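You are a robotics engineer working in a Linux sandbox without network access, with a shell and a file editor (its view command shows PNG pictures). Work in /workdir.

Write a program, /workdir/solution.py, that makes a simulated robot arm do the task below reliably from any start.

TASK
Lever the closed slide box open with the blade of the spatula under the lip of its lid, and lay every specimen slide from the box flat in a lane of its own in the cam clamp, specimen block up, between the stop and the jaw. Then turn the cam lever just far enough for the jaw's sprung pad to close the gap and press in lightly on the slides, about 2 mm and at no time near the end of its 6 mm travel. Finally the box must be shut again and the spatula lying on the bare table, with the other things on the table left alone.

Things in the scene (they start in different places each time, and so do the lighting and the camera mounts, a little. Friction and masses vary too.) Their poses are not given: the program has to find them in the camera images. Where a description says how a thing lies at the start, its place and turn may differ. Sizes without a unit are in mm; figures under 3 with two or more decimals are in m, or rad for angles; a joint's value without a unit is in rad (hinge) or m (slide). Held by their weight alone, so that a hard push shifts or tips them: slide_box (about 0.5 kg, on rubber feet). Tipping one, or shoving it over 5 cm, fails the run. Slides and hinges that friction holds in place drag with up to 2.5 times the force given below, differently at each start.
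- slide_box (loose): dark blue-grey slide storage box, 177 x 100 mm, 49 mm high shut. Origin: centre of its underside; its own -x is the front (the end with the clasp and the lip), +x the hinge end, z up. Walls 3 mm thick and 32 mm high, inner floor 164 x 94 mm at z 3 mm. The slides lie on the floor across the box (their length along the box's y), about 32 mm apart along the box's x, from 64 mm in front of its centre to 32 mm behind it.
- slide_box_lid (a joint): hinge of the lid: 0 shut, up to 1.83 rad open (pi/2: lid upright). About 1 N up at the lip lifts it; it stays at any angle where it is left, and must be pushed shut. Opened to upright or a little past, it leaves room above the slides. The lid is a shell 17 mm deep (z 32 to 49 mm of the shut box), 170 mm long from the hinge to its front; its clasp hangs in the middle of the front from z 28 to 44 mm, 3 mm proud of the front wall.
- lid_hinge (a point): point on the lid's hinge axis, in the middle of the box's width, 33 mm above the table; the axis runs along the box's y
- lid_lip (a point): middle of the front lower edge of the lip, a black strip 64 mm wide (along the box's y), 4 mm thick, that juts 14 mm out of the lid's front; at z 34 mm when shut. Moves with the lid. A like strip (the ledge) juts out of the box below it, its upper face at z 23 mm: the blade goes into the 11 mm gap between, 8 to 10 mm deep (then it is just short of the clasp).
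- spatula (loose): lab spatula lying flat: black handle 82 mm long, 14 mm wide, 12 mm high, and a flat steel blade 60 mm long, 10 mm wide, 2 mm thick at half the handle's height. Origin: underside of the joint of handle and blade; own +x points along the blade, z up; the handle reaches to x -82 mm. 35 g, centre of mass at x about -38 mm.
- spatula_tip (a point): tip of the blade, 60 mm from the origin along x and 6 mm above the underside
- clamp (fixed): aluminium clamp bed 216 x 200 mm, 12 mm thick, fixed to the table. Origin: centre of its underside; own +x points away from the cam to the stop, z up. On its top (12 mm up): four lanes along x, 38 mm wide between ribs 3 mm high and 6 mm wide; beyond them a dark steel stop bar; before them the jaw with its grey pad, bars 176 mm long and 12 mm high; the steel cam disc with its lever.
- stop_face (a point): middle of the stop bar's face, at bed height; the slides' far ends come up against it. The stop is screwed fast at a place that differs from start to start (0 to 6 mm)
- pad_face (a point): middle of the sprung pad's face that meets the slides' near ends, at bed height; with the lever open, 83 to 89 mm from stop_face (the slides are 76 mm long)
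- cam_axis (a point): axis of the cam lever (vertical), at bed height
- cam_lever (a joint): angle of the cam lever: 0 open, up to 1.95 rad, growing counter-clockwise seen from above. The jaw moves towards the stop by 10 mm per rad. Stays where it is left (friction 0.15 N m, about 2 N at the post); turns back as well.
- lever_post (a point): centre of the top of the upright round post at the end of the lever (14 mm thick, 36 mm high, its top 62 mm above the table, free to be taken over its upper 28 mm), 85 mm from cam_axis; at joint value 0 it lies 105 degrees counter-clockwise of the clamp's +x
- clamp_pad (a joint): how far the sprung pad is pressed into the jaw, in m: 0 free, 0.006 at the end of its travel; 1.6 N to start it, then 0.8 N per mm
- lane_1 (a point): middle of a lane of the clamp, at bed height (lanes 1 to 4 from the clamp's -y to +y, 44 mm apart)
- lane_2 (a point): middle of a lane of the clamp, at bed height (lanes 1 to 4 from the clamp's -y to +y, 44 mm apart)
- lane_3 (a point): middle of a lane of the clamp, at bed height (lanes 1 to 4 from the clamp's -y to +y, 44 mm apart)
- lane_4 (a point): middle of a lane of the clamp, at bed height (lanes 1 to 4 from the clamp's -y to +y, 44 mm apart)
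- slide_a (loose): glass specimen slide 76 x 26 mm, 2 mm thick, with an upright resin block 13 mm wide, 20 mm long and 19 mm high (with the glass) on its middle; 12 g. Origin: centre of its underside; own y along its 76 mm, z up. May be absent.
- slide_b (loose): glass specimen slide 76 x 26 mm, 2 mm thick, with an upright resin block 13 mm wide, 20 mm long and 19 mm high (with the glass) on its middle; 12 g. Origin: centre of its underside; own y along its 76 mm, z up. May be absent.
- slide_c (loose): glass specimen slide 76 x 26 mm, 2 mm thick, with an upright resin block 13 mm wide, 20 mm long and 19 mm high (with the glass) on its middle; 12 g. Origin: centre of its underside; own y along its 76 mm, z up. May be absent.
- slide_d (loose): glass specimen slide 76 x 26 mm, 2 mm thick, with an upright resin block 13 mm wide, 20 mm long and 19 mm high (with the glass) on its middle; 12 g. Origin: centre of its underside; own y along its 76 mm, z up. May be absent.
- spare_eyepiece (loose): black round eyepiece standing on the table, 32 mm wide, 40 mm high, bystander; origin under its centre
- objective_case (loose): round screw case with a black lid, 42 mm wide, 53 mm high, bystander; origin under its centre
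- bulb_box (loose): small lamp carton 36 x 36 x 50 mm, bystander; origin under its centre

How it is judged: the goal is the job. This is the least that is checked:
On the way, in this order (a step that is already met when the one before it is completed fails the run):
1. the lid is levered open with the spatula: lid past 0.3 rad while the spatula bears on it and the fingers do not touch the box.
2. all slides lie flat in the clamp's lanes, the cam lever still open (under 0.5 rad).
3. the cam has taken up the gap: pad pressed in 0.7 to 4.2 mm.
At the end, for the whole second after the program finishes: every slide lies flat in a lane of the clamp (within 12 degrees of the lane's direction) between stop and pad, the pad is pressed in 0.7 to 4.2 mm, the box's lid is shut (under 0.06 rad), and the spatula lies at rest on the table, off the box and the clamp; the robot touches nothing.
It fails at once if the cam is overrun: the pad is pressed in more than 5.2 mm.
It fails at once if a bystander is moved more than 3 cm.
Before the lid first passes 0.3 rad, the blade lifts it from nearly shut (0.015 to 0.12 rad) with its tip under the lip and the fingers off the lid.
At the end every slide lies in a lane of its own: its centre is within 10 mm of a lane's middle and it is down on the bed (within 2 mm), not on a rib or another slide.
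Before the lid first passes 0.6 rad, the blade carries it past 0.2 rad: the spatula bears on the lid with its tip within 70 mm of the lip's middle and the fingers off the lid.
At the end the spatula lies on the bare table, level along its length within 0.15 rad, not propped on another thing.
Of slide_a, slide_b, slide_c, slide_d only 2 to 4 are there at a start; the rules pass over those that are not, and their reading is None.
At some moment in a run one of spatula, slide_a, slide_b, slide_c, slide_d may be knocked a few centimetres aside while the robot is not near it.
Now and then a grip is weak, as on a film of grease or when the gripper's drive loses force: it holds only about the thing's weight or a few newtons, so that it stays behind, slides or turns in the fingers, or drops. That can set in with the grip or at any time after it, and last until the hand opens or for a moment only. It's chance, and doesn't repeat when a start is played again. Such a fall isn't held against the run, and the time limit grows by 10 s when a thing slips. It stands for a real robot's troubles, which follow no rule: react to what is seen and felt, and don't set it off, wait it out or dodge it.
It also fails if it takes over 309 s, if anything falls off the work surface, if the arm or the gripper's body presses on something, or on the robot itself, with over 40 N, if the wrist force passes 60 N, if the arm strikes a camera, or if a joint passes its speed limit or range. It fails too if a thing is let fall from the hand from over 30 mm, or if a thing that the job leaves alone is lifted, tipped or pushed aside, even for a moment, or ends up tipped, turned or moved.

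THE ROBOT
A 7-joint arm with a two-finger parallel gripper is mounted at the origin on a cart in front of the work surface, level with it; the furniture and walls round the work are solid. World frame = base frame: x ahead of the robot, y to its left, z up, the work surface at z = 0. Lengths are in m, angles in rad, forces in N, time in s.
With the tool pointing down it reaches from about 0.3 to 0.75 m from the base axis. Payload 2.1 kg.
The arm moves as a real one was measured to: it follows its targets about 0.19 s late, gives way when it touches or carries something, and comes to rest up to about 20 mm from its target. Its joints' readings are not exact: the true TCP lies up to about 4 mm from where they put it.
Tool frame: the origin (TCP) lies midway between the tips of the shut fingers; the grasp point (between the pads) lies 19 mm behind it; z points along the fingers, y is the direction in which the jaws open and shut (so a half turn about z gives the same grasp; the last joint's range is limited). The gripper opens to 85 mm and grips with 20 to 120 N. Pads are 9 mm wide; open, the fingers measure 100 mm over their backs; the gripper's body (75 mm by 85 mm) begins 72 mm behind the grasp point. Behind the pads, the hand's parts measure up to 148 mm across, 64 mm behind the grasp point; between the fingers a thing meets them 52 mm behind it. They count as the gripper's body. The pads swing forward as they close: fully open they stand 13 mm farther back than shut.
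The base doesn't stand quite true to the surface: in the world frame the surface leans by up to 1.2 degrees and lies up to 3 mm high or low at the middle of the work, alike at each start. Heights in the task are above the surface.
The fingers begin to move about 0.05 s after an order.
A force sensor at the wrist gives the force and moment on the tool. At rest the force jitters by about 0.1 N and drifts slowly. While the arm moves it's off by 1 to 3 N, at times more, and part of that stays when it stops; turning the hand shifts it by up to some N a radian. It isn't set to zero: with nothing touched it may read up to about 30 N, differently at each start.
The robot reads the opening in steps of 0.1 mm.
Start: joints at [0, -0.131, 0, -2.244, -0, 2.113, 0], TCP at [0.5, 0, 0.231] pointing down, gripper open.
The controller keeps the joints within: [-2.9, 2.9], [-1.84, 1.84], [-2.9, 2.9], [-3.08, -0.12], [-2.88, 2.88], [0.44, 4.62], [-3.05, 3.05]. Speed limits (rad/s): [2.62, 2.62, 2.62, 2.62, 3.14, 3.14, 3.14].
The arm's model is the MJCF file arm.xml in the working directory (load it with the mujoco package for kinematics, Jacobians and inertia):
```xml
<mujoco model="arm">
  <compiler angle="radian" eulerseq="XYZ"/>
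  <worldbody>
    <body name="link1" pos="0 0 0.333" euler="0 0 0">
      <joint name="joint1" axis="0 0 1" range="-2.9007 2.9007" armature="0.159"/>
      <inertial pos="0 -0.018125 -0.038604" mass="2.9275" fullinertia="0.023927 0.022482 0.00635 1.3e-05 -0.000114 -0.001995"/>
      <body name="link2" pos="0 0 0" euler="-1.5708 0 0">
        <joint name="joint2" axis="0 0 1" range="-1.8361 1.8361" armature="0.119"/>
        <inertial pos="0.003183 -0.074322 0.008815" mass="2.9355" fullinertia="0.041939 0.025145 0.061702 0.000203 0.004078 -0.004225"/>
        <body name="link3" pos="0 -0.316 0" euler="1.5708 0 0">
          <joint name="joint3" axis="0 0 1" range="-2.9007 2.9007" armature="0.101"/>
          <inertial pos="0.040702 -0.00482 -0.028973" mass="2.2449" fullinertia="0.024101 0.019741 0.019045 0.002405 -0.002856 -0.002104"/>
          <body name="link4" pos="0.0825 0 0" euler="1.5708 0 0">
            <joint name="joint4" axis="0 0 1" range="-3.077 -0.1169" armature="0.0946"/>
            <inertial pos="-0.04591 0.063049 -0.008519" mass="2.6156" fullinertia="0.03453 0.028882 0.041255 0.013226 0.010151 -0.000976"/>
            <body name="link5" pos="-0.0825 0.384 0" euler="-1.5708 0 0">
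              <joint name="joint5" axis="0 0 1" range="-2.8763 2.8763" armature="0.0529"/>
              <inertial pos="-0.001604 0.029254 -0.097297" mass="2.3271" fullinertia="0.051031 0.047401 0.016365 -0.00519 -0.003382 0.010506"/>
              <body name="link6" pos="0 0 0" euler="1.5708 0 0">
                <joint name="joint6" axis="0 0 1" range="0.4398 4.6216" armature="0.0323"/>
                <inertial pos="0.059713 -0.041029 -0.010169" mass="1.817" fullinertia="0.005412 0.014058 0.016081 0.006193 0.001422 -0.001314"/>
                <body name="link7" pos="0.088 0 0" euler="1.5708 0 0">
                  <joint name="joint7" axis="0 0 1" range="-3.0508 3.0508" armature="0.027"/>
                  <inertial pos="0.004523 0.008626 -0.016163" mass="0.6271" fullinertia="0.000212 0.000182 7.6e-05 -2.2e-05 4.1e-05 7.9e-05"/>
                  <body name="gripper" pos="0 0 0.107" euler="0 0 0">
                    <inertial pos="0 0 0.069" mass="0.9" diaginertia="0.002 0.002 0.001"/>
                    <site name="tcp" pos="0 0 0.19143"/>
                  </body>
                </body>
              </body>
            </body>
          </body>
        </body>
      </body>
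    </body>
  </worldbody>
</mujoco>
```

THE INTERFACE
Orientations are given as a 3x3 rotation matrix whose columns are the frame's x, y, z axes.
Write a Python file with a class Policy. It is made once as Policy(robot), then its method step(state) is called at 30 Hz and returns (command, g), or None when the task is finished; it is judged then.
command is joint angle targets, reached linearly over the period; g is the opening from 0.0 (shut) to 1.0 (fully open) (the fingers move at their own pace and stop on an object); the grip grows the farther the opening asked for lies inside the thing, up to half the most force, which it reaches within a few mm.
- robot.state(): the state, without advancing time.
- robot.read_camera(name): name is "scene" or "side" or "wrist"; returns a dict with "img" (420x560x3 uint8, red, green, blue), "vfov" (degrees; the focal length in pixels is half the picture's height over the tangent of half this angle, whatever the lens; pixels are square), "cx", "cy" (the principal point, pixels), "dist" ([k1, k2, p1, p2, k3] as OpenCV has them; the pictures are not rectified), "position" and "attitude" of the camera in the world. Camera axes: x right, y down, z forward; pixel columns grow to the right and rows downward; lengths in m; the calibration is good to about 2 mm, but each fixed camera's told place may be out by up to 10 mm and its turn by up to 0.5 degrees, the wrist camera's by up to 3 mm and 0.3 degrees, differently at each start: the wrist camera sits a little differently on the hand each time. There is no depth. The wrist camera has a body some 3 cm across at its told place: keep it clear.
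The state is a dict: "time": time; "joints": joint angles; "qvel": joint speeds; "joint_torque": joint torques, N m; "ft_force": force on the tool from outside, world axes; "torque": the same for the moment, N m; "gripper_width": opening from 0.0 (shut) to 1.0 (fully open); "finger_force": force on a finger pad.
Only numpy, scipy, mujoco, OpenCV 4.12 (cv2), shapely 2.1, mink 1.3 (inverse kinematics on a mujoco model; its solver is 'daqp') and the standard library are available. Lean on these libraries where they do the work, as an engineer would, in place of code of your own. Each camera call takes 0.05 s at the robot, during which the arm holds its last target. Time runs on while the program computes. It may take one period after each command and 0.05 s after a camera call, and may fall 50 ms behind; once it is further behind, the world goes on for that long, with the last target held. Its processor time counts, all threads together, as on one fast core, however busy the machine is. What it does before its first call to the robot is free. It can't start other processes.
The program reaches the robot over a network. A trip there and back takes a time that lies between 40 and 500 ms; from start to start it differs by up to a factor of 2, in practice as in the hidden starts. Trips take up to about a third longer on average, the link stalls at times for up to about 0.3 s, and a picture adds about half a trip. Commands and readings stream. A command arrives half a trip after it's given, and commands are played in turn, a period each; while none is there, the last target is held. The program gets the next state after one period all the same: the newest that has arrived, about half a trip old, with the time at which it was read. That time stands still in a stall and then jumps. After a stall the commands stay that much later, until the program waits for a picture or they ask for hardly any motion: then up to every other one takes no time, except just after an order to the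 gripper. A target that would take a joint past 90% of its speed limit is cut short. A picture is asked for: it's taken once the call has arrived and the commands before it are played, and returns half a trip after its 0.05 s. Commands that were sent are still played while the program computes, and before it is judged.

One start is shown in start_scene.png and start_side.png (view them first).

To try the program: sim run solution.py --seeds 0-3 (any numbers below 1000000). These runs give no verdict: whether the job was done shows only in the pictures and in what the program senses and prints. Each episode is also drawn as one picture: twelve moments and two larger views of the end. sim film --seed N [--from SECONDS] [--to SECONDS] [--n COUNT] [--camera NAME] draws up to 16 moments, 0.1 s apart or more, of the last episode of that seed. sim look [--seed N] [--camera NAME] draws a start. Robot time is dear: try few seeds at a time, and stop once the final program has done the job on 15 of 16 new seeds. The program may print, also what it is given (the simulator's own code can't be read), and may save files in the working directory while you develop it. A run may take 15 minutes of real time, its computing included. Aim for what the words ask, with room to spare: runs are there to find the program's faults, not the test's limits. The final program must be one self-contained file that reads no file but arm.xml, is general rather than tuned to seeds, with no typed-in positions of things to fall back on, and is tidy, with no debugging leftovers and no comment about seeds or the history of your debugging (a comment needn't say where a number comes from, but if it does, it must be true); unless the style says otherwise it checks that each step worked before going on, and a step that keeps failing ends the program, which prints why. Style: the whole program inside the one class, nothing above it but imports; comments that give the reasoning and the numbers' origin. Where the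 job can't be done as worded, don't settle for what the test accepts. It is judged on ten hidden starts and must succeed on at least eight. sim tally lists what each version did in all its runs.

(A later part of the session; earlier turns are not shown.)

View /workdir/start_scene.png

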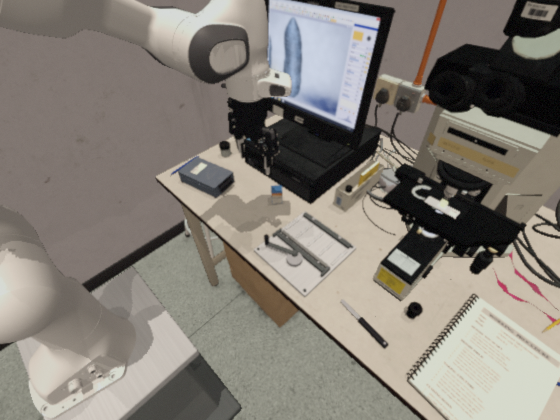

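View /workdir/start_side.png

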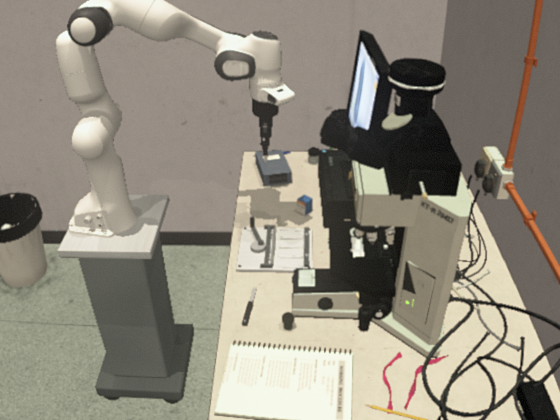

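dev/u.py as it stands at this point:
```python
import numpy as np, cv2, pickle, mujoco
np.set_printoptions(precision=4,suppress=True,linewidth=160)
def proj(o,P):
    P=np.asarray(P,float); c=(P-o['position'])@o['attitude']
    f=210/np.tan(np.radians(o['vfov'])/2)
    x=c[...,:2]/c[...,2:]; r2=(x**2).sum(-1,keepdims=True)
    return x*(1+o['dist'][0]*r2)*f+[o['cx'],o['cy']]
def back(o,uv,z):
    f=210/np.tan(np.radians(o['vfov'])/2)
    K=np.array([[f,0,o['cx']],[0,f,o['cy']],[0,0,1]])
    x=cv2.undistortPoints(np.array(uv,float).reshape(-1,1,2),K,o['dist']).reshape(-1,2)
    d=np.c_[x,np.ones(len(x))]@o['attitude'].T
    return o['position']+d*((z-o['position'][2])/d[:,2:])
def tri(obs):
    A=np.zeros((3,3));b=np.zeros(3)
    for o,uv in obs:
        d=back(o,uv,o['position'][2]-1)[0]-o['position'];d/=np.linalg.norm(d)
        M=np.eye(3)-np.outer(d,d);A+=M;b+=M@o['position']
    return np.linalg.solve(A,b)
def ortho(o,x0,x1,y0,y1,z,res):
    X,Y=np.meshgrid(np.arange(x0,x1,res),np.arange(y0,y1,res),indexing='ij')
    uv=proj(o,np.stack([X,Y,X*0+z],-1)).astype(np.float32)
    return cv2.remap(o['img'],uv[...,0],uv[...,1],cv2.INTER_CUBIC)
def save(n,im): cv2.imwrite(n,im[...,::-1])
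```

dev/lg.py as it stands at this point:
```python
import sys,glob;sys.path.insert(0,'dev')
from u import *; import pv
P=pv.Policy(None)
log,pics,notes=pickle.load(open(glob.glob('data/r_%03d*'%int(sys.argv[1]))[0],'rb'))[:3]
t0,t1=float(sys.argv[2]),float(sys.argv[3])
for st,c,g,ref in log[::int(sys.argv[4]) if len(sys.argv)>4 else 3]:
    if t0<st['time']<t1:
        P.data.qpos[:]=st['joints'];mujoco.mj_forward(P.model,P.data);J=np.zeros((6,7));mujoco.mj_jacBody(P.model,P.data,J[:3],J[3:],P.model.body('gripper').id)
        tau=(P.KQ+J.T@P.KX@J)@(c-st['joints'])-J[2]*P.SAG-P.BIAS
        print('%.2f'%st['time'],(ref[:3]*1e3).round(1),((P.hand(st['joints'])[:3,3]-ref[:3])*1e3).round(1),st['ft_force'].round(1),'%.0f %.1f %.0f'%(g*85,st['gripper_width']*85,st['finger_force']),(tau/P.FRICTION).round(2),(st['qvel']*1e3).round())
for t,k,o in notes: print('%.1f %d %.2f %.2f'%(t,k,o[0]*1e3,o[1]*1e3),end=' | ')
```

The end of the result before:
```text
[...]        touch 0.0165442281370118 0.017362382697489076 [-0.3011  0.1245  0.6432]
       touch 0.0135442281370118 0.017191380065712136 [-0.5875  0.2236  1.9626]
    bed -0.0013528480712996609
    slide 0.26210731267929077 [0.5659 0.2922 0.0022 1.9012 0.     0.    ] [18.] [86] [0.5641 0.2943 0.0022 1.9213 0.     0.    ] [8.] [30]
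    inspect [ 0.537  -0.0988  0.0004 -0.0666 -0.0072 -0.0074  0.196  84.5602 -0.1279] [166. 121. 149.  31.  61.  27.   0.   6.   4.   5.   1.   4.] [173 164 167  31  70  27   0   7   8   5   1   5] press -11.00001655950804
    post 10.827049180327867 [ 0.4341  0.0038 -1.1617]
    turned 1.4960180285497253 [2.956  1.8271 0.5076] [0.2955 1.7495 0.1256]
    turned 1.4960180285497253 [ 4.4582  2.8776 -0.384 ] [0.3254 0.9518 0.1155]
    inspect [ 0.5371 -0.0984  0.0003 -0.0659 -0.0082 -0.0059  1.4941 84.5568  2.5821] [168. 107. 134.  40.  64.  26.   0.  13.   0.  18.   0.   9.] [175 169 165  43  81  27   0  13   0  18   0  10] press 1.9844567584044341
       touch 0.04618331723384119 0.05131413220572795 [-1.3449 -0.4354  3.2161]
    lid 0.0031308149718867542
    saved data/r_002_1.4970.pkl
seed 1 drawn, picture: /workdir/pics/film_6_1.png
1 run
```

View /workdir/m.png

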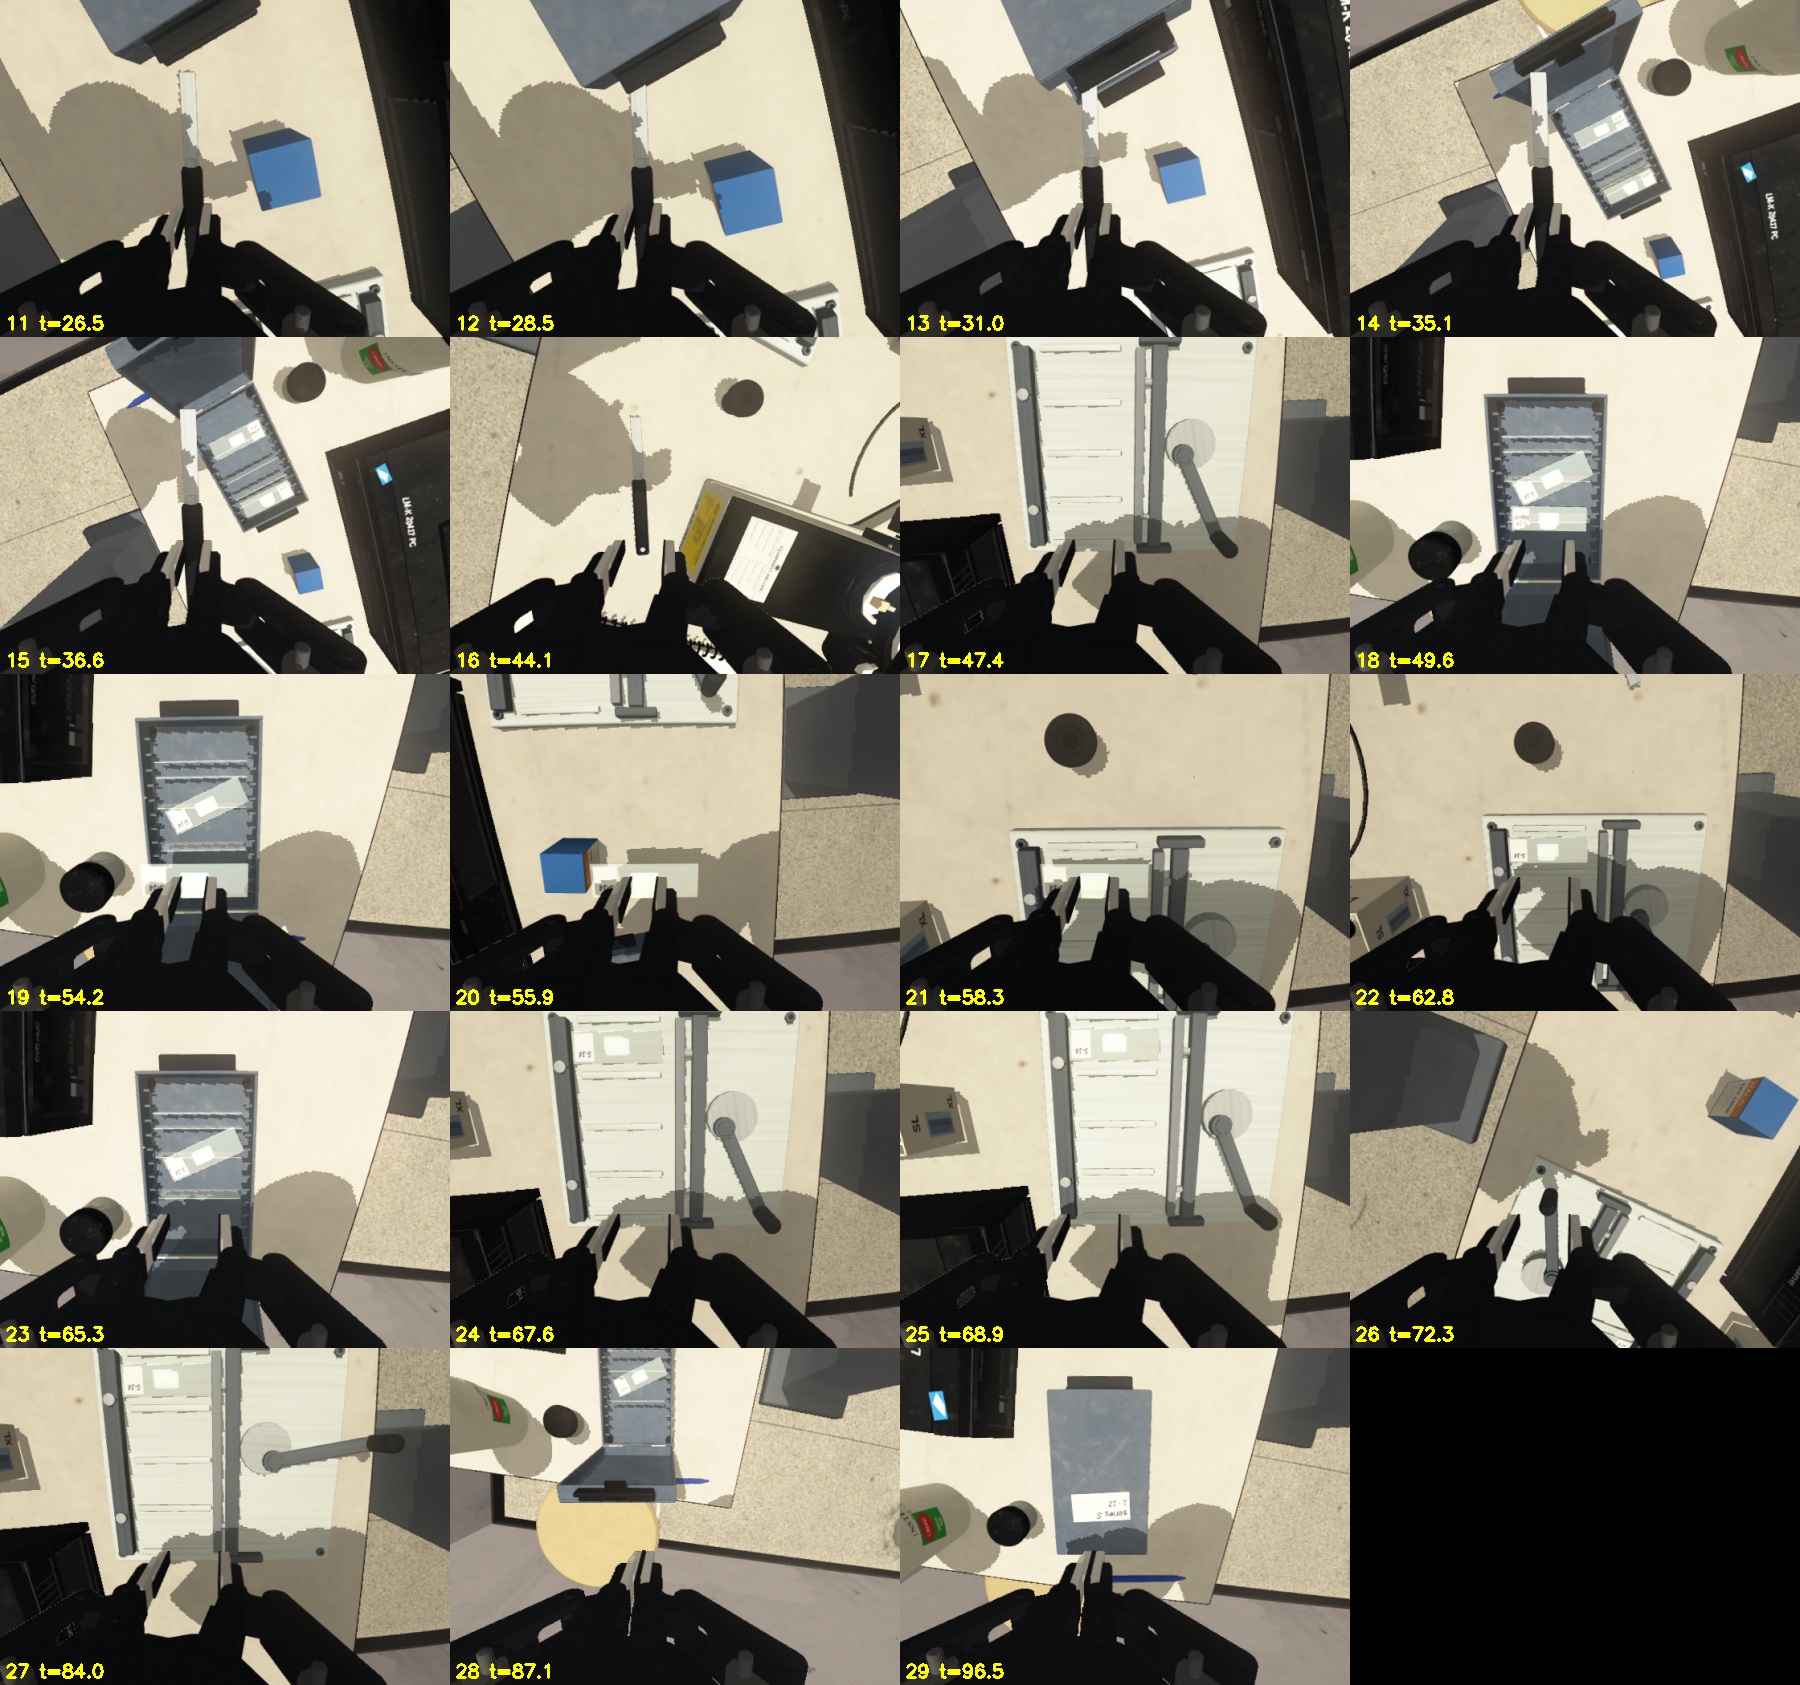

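```bash
cd /workdir; python - <<'E'
import sys,glob;sys.path.insert(0,'dev')
from u import *
log,pics,notes=pickle.load(open(glob.glob('data/r_002*')[0],'rb'))
z=lambda i,y0,x0:cv2.resize(pics[i]['img'][y0:y0+130,x0:x0+225],None,fx=4,fy=4,interpolation=cv2.INTER_CUBIC)
save('m.png',np.vstack([np.hstack([z(24,0,110),z(27,0,120)]),np.hstack([z(22,160,140),z(20,200,130)]),np.hstack([z(18,125,140),z(21,185,130)])]))
print(pics[24]['img'][42,150:280:4]);
E
```

View /workdir/m.png

```text
[[ 67  67  58]
 [233 231 211]
 [251 248 235]
 [251 248 234]
 [251 248 235]
 [251 248 235]
 [251 248 235]
 [236 234 214]
 [214 216 192]
 [214 216 194]
 [215 217 193]
 [250 252 241]
 [251 253 240]
 [251 253 242]
 [251 253 232]
 [251 253 247]
 [251 253 238]
 [250 252 240]
 [241 244 232]
 [214 216 194]
 [213 215 193]
 [214 216 194]
 [213 216 193]
 [213 215 192]
 [213 215 193]
 [213 215 194]
 [212 215 193]
 [212 214 192]
 [212 214 192]
 [231 231 211]
 [231 231 211]
 [231 230 211]
 [231 230 212]]
```

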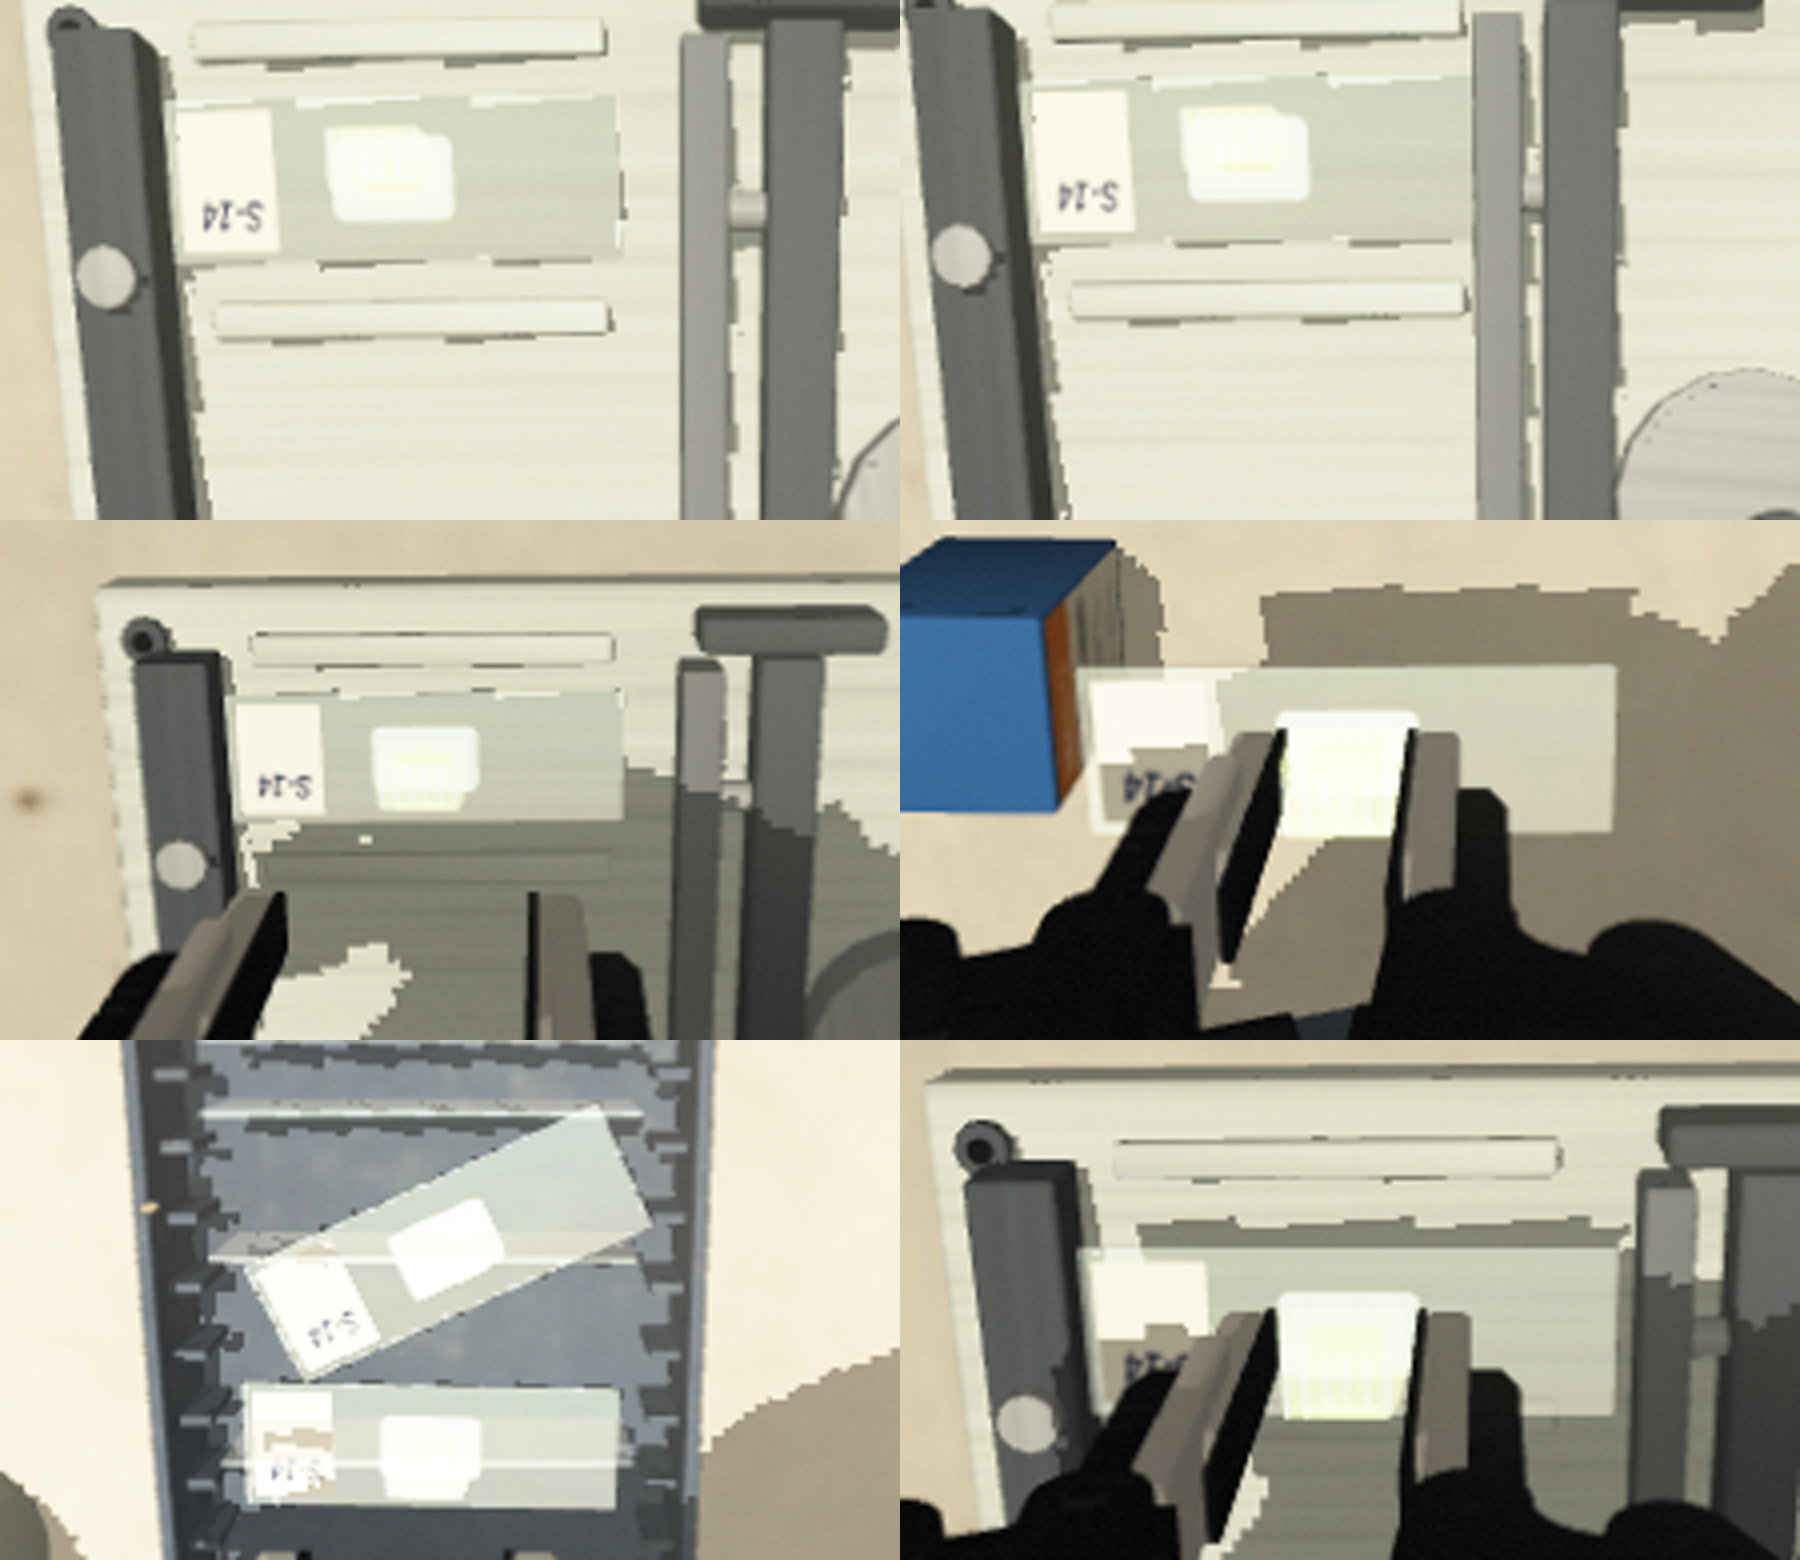

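```bash
cd /workdir; python dev/lg.py 2 58 62.5 | cut -c1-150; echo;  python dev/lg.py 2 88 95 9| cut -c1-90
```

```text
58.08 [ 573.3 -167.2   37.4] [-1.  -1.6 -0. ] [ 2.1 -5.7 -4. ] 0 19.8 3 [-0.83  1.08  0.12 -0.79  0.97  1.03 -1.02] [ 1.  5. -0. -1. -0.  5. -1.]
58.41 [ 573.3 -167.    37.2] [-0.9 -1.7 -0. ] [ 2.2 -5.6 -4.1] 0 19.8 3 [ 1.52  1.27  0.32 -1.08  0.97  1.    1.01] [ 0. -0.  1. -0. -0. -1. -0.]
58.51 [ 573.  -166.7   36.7] [-0.7 -2.1  0.5] [ 2.  -5.6 -4.1] 0 19.8 3 [ 1.49  1.23  0.28 -1.09  0.97  1.05  1.02] [ 0. -0.  1.  1.  1. -1.  0.]
58.60 [ 572.9 -166.5   36.5] [-0.6 -2.2  0.6] [ 2.2 -5.6 -3.9] 0 19.8 3 [ 1.42  1.12  0.21 -0.94  0.98  1.07  1.02] [ 1.  2. -1. -3. -0.  2. -0.]
58.71 [ 572.9 -166.5   36.5] [-0.6 -1.5  0.3] [ 2.5 -5.9 -4.1] 0 19.8 3 [ 1.27  1.15  0.06 -0.95  0.97  1.04  0.99] [18.  2.  1. -9. -0. 11. 15.]
58.81 [ 572.9 -166.5   36.5] [-0.5 -0.5  0.1] [ 2.4 -5.7 -4.5] 0 19.8 3 [ 0.94  1.08 -0.3  -0.86  0.98  1.03  0.97] [13.  0.  1. -1.  0.  2. 10.]
58.91 [ 572.9 -166.5   36.5] [-0.3 -0.   0.1] [ 2.5 -5.6 -4.4] 0 19.8 3 [ 0.76  1.08 -0.49 -0.86  0.98  1.03  0.96] [ 5.  1. -1. -0.  0.  1.  4.]
59.00 [ 572.9 -166.5   35.7] [-0.3  0.1  0.9] [ 2.3 -5.7 -4.5] 0 19.8 3 [ 0.69  3.67 -0.58 -2.21  0.97  0.89  0.95] [-0.  0.  0.  0. -0.  2.  0.]
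59.10 [ 573.  -166.6   29.5] [-0.3  0.1  7. ] [ 2.3 -5.8 -4.5] 0 19.8 3 [ 0.7   6.03 -0.57 -1.34  0.97  1.12  0.94] [ 1.  0.  1. -1. -0.  1.  1.]
59.15 [ 573.  -166.6   23.4] [-0.4  0.2 13.2] [ 2.4 -5.7 -4.5] 0 19.8 3 [ 0.74  3.4  -0.48 -0.22  1.    1.54  0.94] [0. 0. 0. 1. 1. 0. 1.]
59.31 [ 573.  -166.6   22.5] [-0.5  0.2  9.5] [ 2.5 -5.7 -3.8] 0 19.8 3 [ 0.72  3.29 -0.52 -0.11  0.99  1.34  0.95] [  0. 142.   0.  16.   0. 112.   0
59.41 [ 573.  -166.6   22.5] [-0.4  0.2  2.2] [ 2.4 -6.3 -4.4] 0 19.8 3 [ 0.71  1.64 -0.54  0.85  0.98  1.28  0.95] [ -0. 155.   0.  36.   1.  92.   0
59.51 [ 573.  -166.6   22.1] [ 0.1 -0.  -1.9] [ 2.7 -5.8 -5.2] 0 19.8 3 [ 0.7   1.83 -0.56  0.71  0.97  1.12  0.95] [ 1. 40.  1. 18.  1. 37.  0.]
59.61 [ 573.  -166.6   18.9] [ 1.5 -0.4  2. ] [ 2.5 -5.6 -4.2] 0 19.8 3 [ 0.71  2.84 -0.54 -0.13  0.98  1.05  0.95] [-0. -2. -1. 29.  0.  1.  0.]
59.71 [ 573.  -166.6   16.6] [ 2.3 -0.6  4.9] [ 2.5 -5.8 -4.1] 0 19.8 3 [ 0.73  1.29 -0.51  0.37  0.99  1.14  0.95] [ 0.  0.  1. -2. -1. -1. -0.]
59.81 [ 573.  -166.6   16.5] [ 2.  -0.5  3.6] [ 2.3 -5.6 -4.3] 0 19.8 3 [ 0.72  2.05 -0.53  0.04  0.98  1.08  0.95] [ 1. 52.  1.  0.  0. 38. -1.]
59.91 [ 573.  -166.6   16.5] [ 1.7 -0.5  1. ] [ 2.6 -5.9 -4.7] 0 19.8 3 [ 0.71  1.31 -0.54  0.54  0.98  1.07  0.95] [-1. 35. -1.  1.  0. 38.  0.]
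60.01 [ 573.  -166.6   16.5] [ 2.1 -0.6  0.9] [ 2.3 -5.8 -4.2] 0 19.9 0 [ 0.72  1.29 -0.54  0.48  0.98  0.98  0.94] [-1. -0. -1.  0.  0.  6.  1.]
60.10 [ 573.  -166.6   16.5] [ 2.1 -0.6  0.8] [ 2.1 -5.8 -4. ] 0 19.9 2 [ 0.72  1.27 -0.54  0.5   0.98  0.97  0.95] [-0.  1.  1. -1.  1.  0. -0.]
60.18 [ 573.  -166.6   16.5] [ 2.2 -0.6  0.8] [ 2.1 -5.8 -3.8] 0 19.8 2 [ 0.72  1.27 -0.54  0.49  0.98  0.97  0.95] [ 0. -1.  0. -0.  1. -1. -1.]
60.30 [ 573.  -166.6   16.3] [ 2.1 -0.6  1. ] [ 2.  -5.8 -3.7] 0 19.8 3 [ 0.71  2.01 -0.54  0.12  0.97  0.93  0.94] [ 0. -1. -0. -2. -0.  1. -1.]
60.41 [ 573.  -166.6   14.7] [ 2.1 -0.6  2.6] [ 2.  -5.8 -3.9] 0 19.8 3 [ 0.72  2.4  -0.53 -0.09  0.98  0.99  0.94] [-0. -0. -1.  0. -0. -1. -0.]
60.50 [ 573.  -166.6   13.6] [ 2.1 -0.6  3.8] [ 2.  -5.9 -3.6] 0 19.8 3 [ 0.73  1.53 -0.52  0.29  0.98  1.09  0.94] [ 1.  3.  0.  0.  1.  3. -0.]
60.61 [ 573.  -166.6   13.5] [ 2.3 -0.6  3.6] [ 1.3 -5.7 -1.7] 0 19.8 4 [ 0.72  2.07 -0.53 -0.    0.98  0.98  0.95] [-0.  3.  0.  1. -2. 10.  1.]
60.71 [ 573.  -166.6   13.5] [ 2.6 -0.7  3.7] [ 2.  -5.7 -3.3] 0 19.9 2 [ 0.72  2.09 -0.52 -0.04  0.98  0.91  0.94] [-0.  0. -0. -1.  0.  5. -0.]
60.81 [ 573.  -166.6   13.5] [ 2.6 -0.7  3.7] [ 1.6 -5.7 -2.1] 0 19.9 3 [ 0.72  2.09 -0.52 -0.04  0.98  0.9   0.94] [ 1. -1. -1. -1. -0. -2. -0.]
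60.90 [ 573.  -166.6   13.5] [ 2.6 -0.7  3.6] [ 1.7 -5.6 -2.6] 0 19.9 3 [ 0.72  2.08 -0.52 -0.03  0.98  0.9   0.94] [-1.  0.  1.  1. -0. -0.  0.]
61.01 [ 573.  -166.6   13.5] [ 2.6 -0.7  3.6] [ 1.8 -5.7 -2.5] 0 19.9 3 [ 0.72  2.08 -0.53 -0.04  0.98  0.9   0.95] [-0.  0. -0. -0. -0.  0. -0.]
61.11 [ 573.  -166.6   13.5] [ 2.6 -0.7  3.6] [ 1.8 -5.6 -2.5] 34 19.9 3 [ 0.72  2.09 -0.53 -0.04  0.98  0.9   0.95] [-1.  0. -1.  1. -1. -1. -0.]
61.21 [ 573.  -166.6   13.5] [ 2.6 -0.7  3.6] [ 1.8 -5.7 -2.5] 34 19.9 3 [ 0.72  2.09 -0.53 -0.04  0.98  0.9   0.95] [ 1.  0. -1.  1. -0.  1. -0.]
61.31 [ 573.  -166.6   13.5] [ 2.4 -0.7  3.1] [ 2.2 -6.  -4. ] 34 30.7 0 [ 0.72  1.94 -0.53  0.07  0.98  0.93  0.94] [ 1. 21. -0.  0. -0. 13. -1.]
61.41 [ 573.  -166.6   13.5] [ 2.5 -0.7  2.7] [ 1.8 -5.9 -2.2] 34 33.9 1 [ 0.72  1.82 -0.53  0.12  0.98  0.91  0.94] [ 1.  5. -1.  0. -1. 11. -1.]
61.49 [ 573.  -166.6   14.4] [ 2.6 -0.7  1.9] [ 1.6 -6.  -2.7] 34 33.9 1 [ 0.73 -3.02 -0.51 -0.66  1.   -1.06  0.95] [-1. -1.  1.  1.  0. -2. -1.]
61.61 [ 572.9 -166.6   23.3] [ 2.7 -0.8 -7. ] [ 1.7 -6.  -2.6] 34 33.9 1 [  0.77 -10.12  -0.47   3.09   1.01  -1.04   0.96] [ 0.  1. -1. -0. -1.  1.  
61.71 [ 572.9 -166.4   42.1] [  2.8  -0.9 -25.7] [ 2.3 -6.1 -4.6] 34 33.9 0 [  0.76 -15.24  -0.53   6.64   1.    -1.52   0.98] [  1. -12.   0.  -1.   
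61.81 [ 572.7 -166.3   64.1] [  2.1  -0.8 -44. ] [ 3.  -6.  -5.8] 34 33.9 0 [  0.72 -16.54  -0.61  10.81   0.96  -2.2    0.98] [   1. -184.   -1.  -44
61.91 [ 572.7 -166.2   80. ] [  1.7  -0.7 -46.7] [ 1.9 -4.7 -4.9] 34 33.9 0 [  0.7  -12.61  -0.65   9.19   0.93  -2.67   0.99] [  -0. -361.   -1.  -15
62.01 [ 572.6 -166.2   85.4] [  2.   -0.7 -31.9] [ 2.7 -6.2 -3.6] 34 33.9 0 [ 0.72 -6.87 -0.6   5.41  0.93 -2.4   0.98] [   0. -384.    1.   50.   -1.
62.11 [ 572.6 -166.2   85.5] [  2.4  -0.8 -13.2] [ 2.8 -6.5 -2.9] 34 33.9 0 [ 0.78 -4.62 -0.5   3.3   0.96 -1.63  0.96] [  -0. -263.   -1.   59.    0.
62.20 [ 572.6 -166.2   85.5] [ 2.2 -0.7 -3.6] [ 2.7 -6.4 -2.8] 34 33.9 0 [ 0.8  -2.04 -0.47  1.39  0.96 -1.28  0.95] [   0. -105.    0.   20.    1. -1
62.31 [ 572.6 -166.2   85.5] [ 1.6 -0.5 -0.9] [ 2.3 -5.8 -4.1] 34 33.9 0 [ 0.8  -1.32 -0.47  0.92  0.96 -1.08  0.95] [  0. -19.  -0.  -0.  -0. -28.   
62.41 [ 572.6 -166.2   85.5] [ 1.5 -0.5 -0.1] [ 2.4 -5.7 -4.5] 34 33.9 0 [ 0.8  -1.12 -0.47  0.8   0.96 -1.04  0.95] [ -1. -13.  -0.   1.   0. -12.   
12.5 0 1.43 1.99 | 13.0 1 0.22 0.36 | 15.0 0 1.78 2.48 | 15.4 1 0.35 0.55 | 21.1 0 2.23 3.29 | 21.6 1 0.48 1.59 | 22.8 0 0.71 1.60 | 26.0 0 0.62 1.61 

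88.07 [517.4 437.5 177.5] [-1.8 12.9 -4. ] [ 1.5 -4.4 -4.6] 0 0.0 0 [-4.91 -2.87 -3.96 -1.
88.37 [517.5 436.6 177.8] [ 1.1  1.  -1.1] [ 2.  -4.3 -4.5] 0 0.0 0 [-1.14 -1.54 -0.22 -1.
88.67 [518.1 432.6 179.1] [ 0.5  4.6 -2.2] [ 2.2 -4.  -4.6] 0 0.0 0 [-2.59 -2.2  -1.68 -1.
88.97 [519.5 424.  181.3] [-0.1  8.7 -3.3] [ 1.7 -3.9 -4.9] 0 0.0 0 [-4.27 -2.94 -3.36 -1.
89.28 [521.6 409.9 183.8] [-0.9 13.  -3.9] [ 1.7 -4.2 -5.1] 0 0.0 0 [-6.03 -3.41 -5.16 -2.
89.58 [524.6 390.4 185. ] [-1.7 17.5 -3.2] [ 1.6 -4.2 -5.7] 0 0.0 0 [-7.85 -3.33 -7.04 -3.
89.88 [528.3 366.3 183. ] [-2.3 21.4 -0.4] [ 1.7 -3.9 -5. ] 0 0.0 0 [-9.37 -2.35 -8.65 -4.
90.17 [532.3 339.7 176. ] [-2.7 23.6  4.3] [ 1.5 -4.2 -5.4] 0 0.0 1 [-10.16  -0.61  -9.54 
90.46 [536.4 313.3 163.4] [-3.1 25.2  9.8] [ 1.3 -3.1 -4.8] 0 0.0 0 [-10.59   1.45 -10.04 
90.78 [540.  289.5 145.6] [-2.5 21.2 14. ] [ 1.6 -3.6 -3.5] 0 0.0 0 [-8.99  5.35 -8.42 -7.
91.08 [542.9 270.6 124.7] [-1.9 17.  17. ] [ 1.5 -3.9 -4.4] 0 0.0 0 [-7.27  6.57 -6.64 -7.
91.38 [544.9 257.2 103.4] [-1.2 12.2 18.1] [ 2.  -4.4 -3.4] 0 0.0 0 [-5.34  7.03 -4.63 -6.
91.67 [546.2 248.8  84.3] [-0.6  8.1 17.1] [ 2.  -4.5 -3.9] 0 0.0 0 [-3.77  6.66 -3.   -5.
91.97 [546.9 244.3  69.3] [-0.1  4.6 13.3] [ 2.1 -4.3 -3.7] 0 0.0 0 [-2.45  5.38 -1.61 -4.
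92.28 [547.2 242.1  59.3] [0.2 2.4 9.3] [ 1.8 -5.  -3.2] 0 0.0 0 [-1.66  3.99 -0.79 -3.13 
92.57 [547.4 241.3  54.2] [0.4 1.3 5.6] [ 1.9 -4.9 -3.5] 0 0.0 0 [-1.27  2.71 -0.36 -2.14 
92.87 [547.4 241.1  52.8] [0.5 0.7 2.6] [ 2.2 -4.9 -3.6] 0 0.0 0 [-1.08  1.77 -0.17 -1.46 
93.17 [547.4 241.1  52.7] [0.5 0.5 1.4] [ 2.  -4.8 -3.5] 0 0.0 0 [-1.03  1.51 -0.11 -1.26 
93.47 [547.4 241.1  52.7] [0.5 0.5 1.4] [ 1.9 -4.7 -3.5] 0 0.0 0 [-1.02  1.49 -0.11 -1.25 
93.75 [547.4 241.1  46.3] [0.5 0.5 7.8] [ 2.  -4.6 -3.4] 0 0.0 0 [-1.01  2.06 -0.09 -1.78 
94.07 [547.4 241.1  46.2] [0.9 0.3 5.1] [ 0.5 -5.2 -0.6] 0 -0.0 2 [-0.9   2.54  0.02 -1.95
94.37 [547.4 241.1  47. ] [0.9 0.3 4.3] [ 0.6 -5.2 -0.2] 0 -0.0 2 [-0.88 -2.27  0.06  1.59
94.67 [547.4 241.1  98. ] [  0.9  -0.  -43. ] [ 1.8 -4.6 -5.4] 0 0.0 0 [ -0.83 -15.72   0.
94.97 [547.5 241.8 120.2] [  2.2  -0.7 -14.2] [ 2.3 -5.3 -2.3] 0 0.0 0 [ 3.27 -2.75  2.33 
12.5 0 1.43 1.99 | 13.0 1 0.22 0.36 | 15.0 0 1.78 2.48 | 15.4 1 0.35 0.55 | 21.1 0 2.23 3.
```

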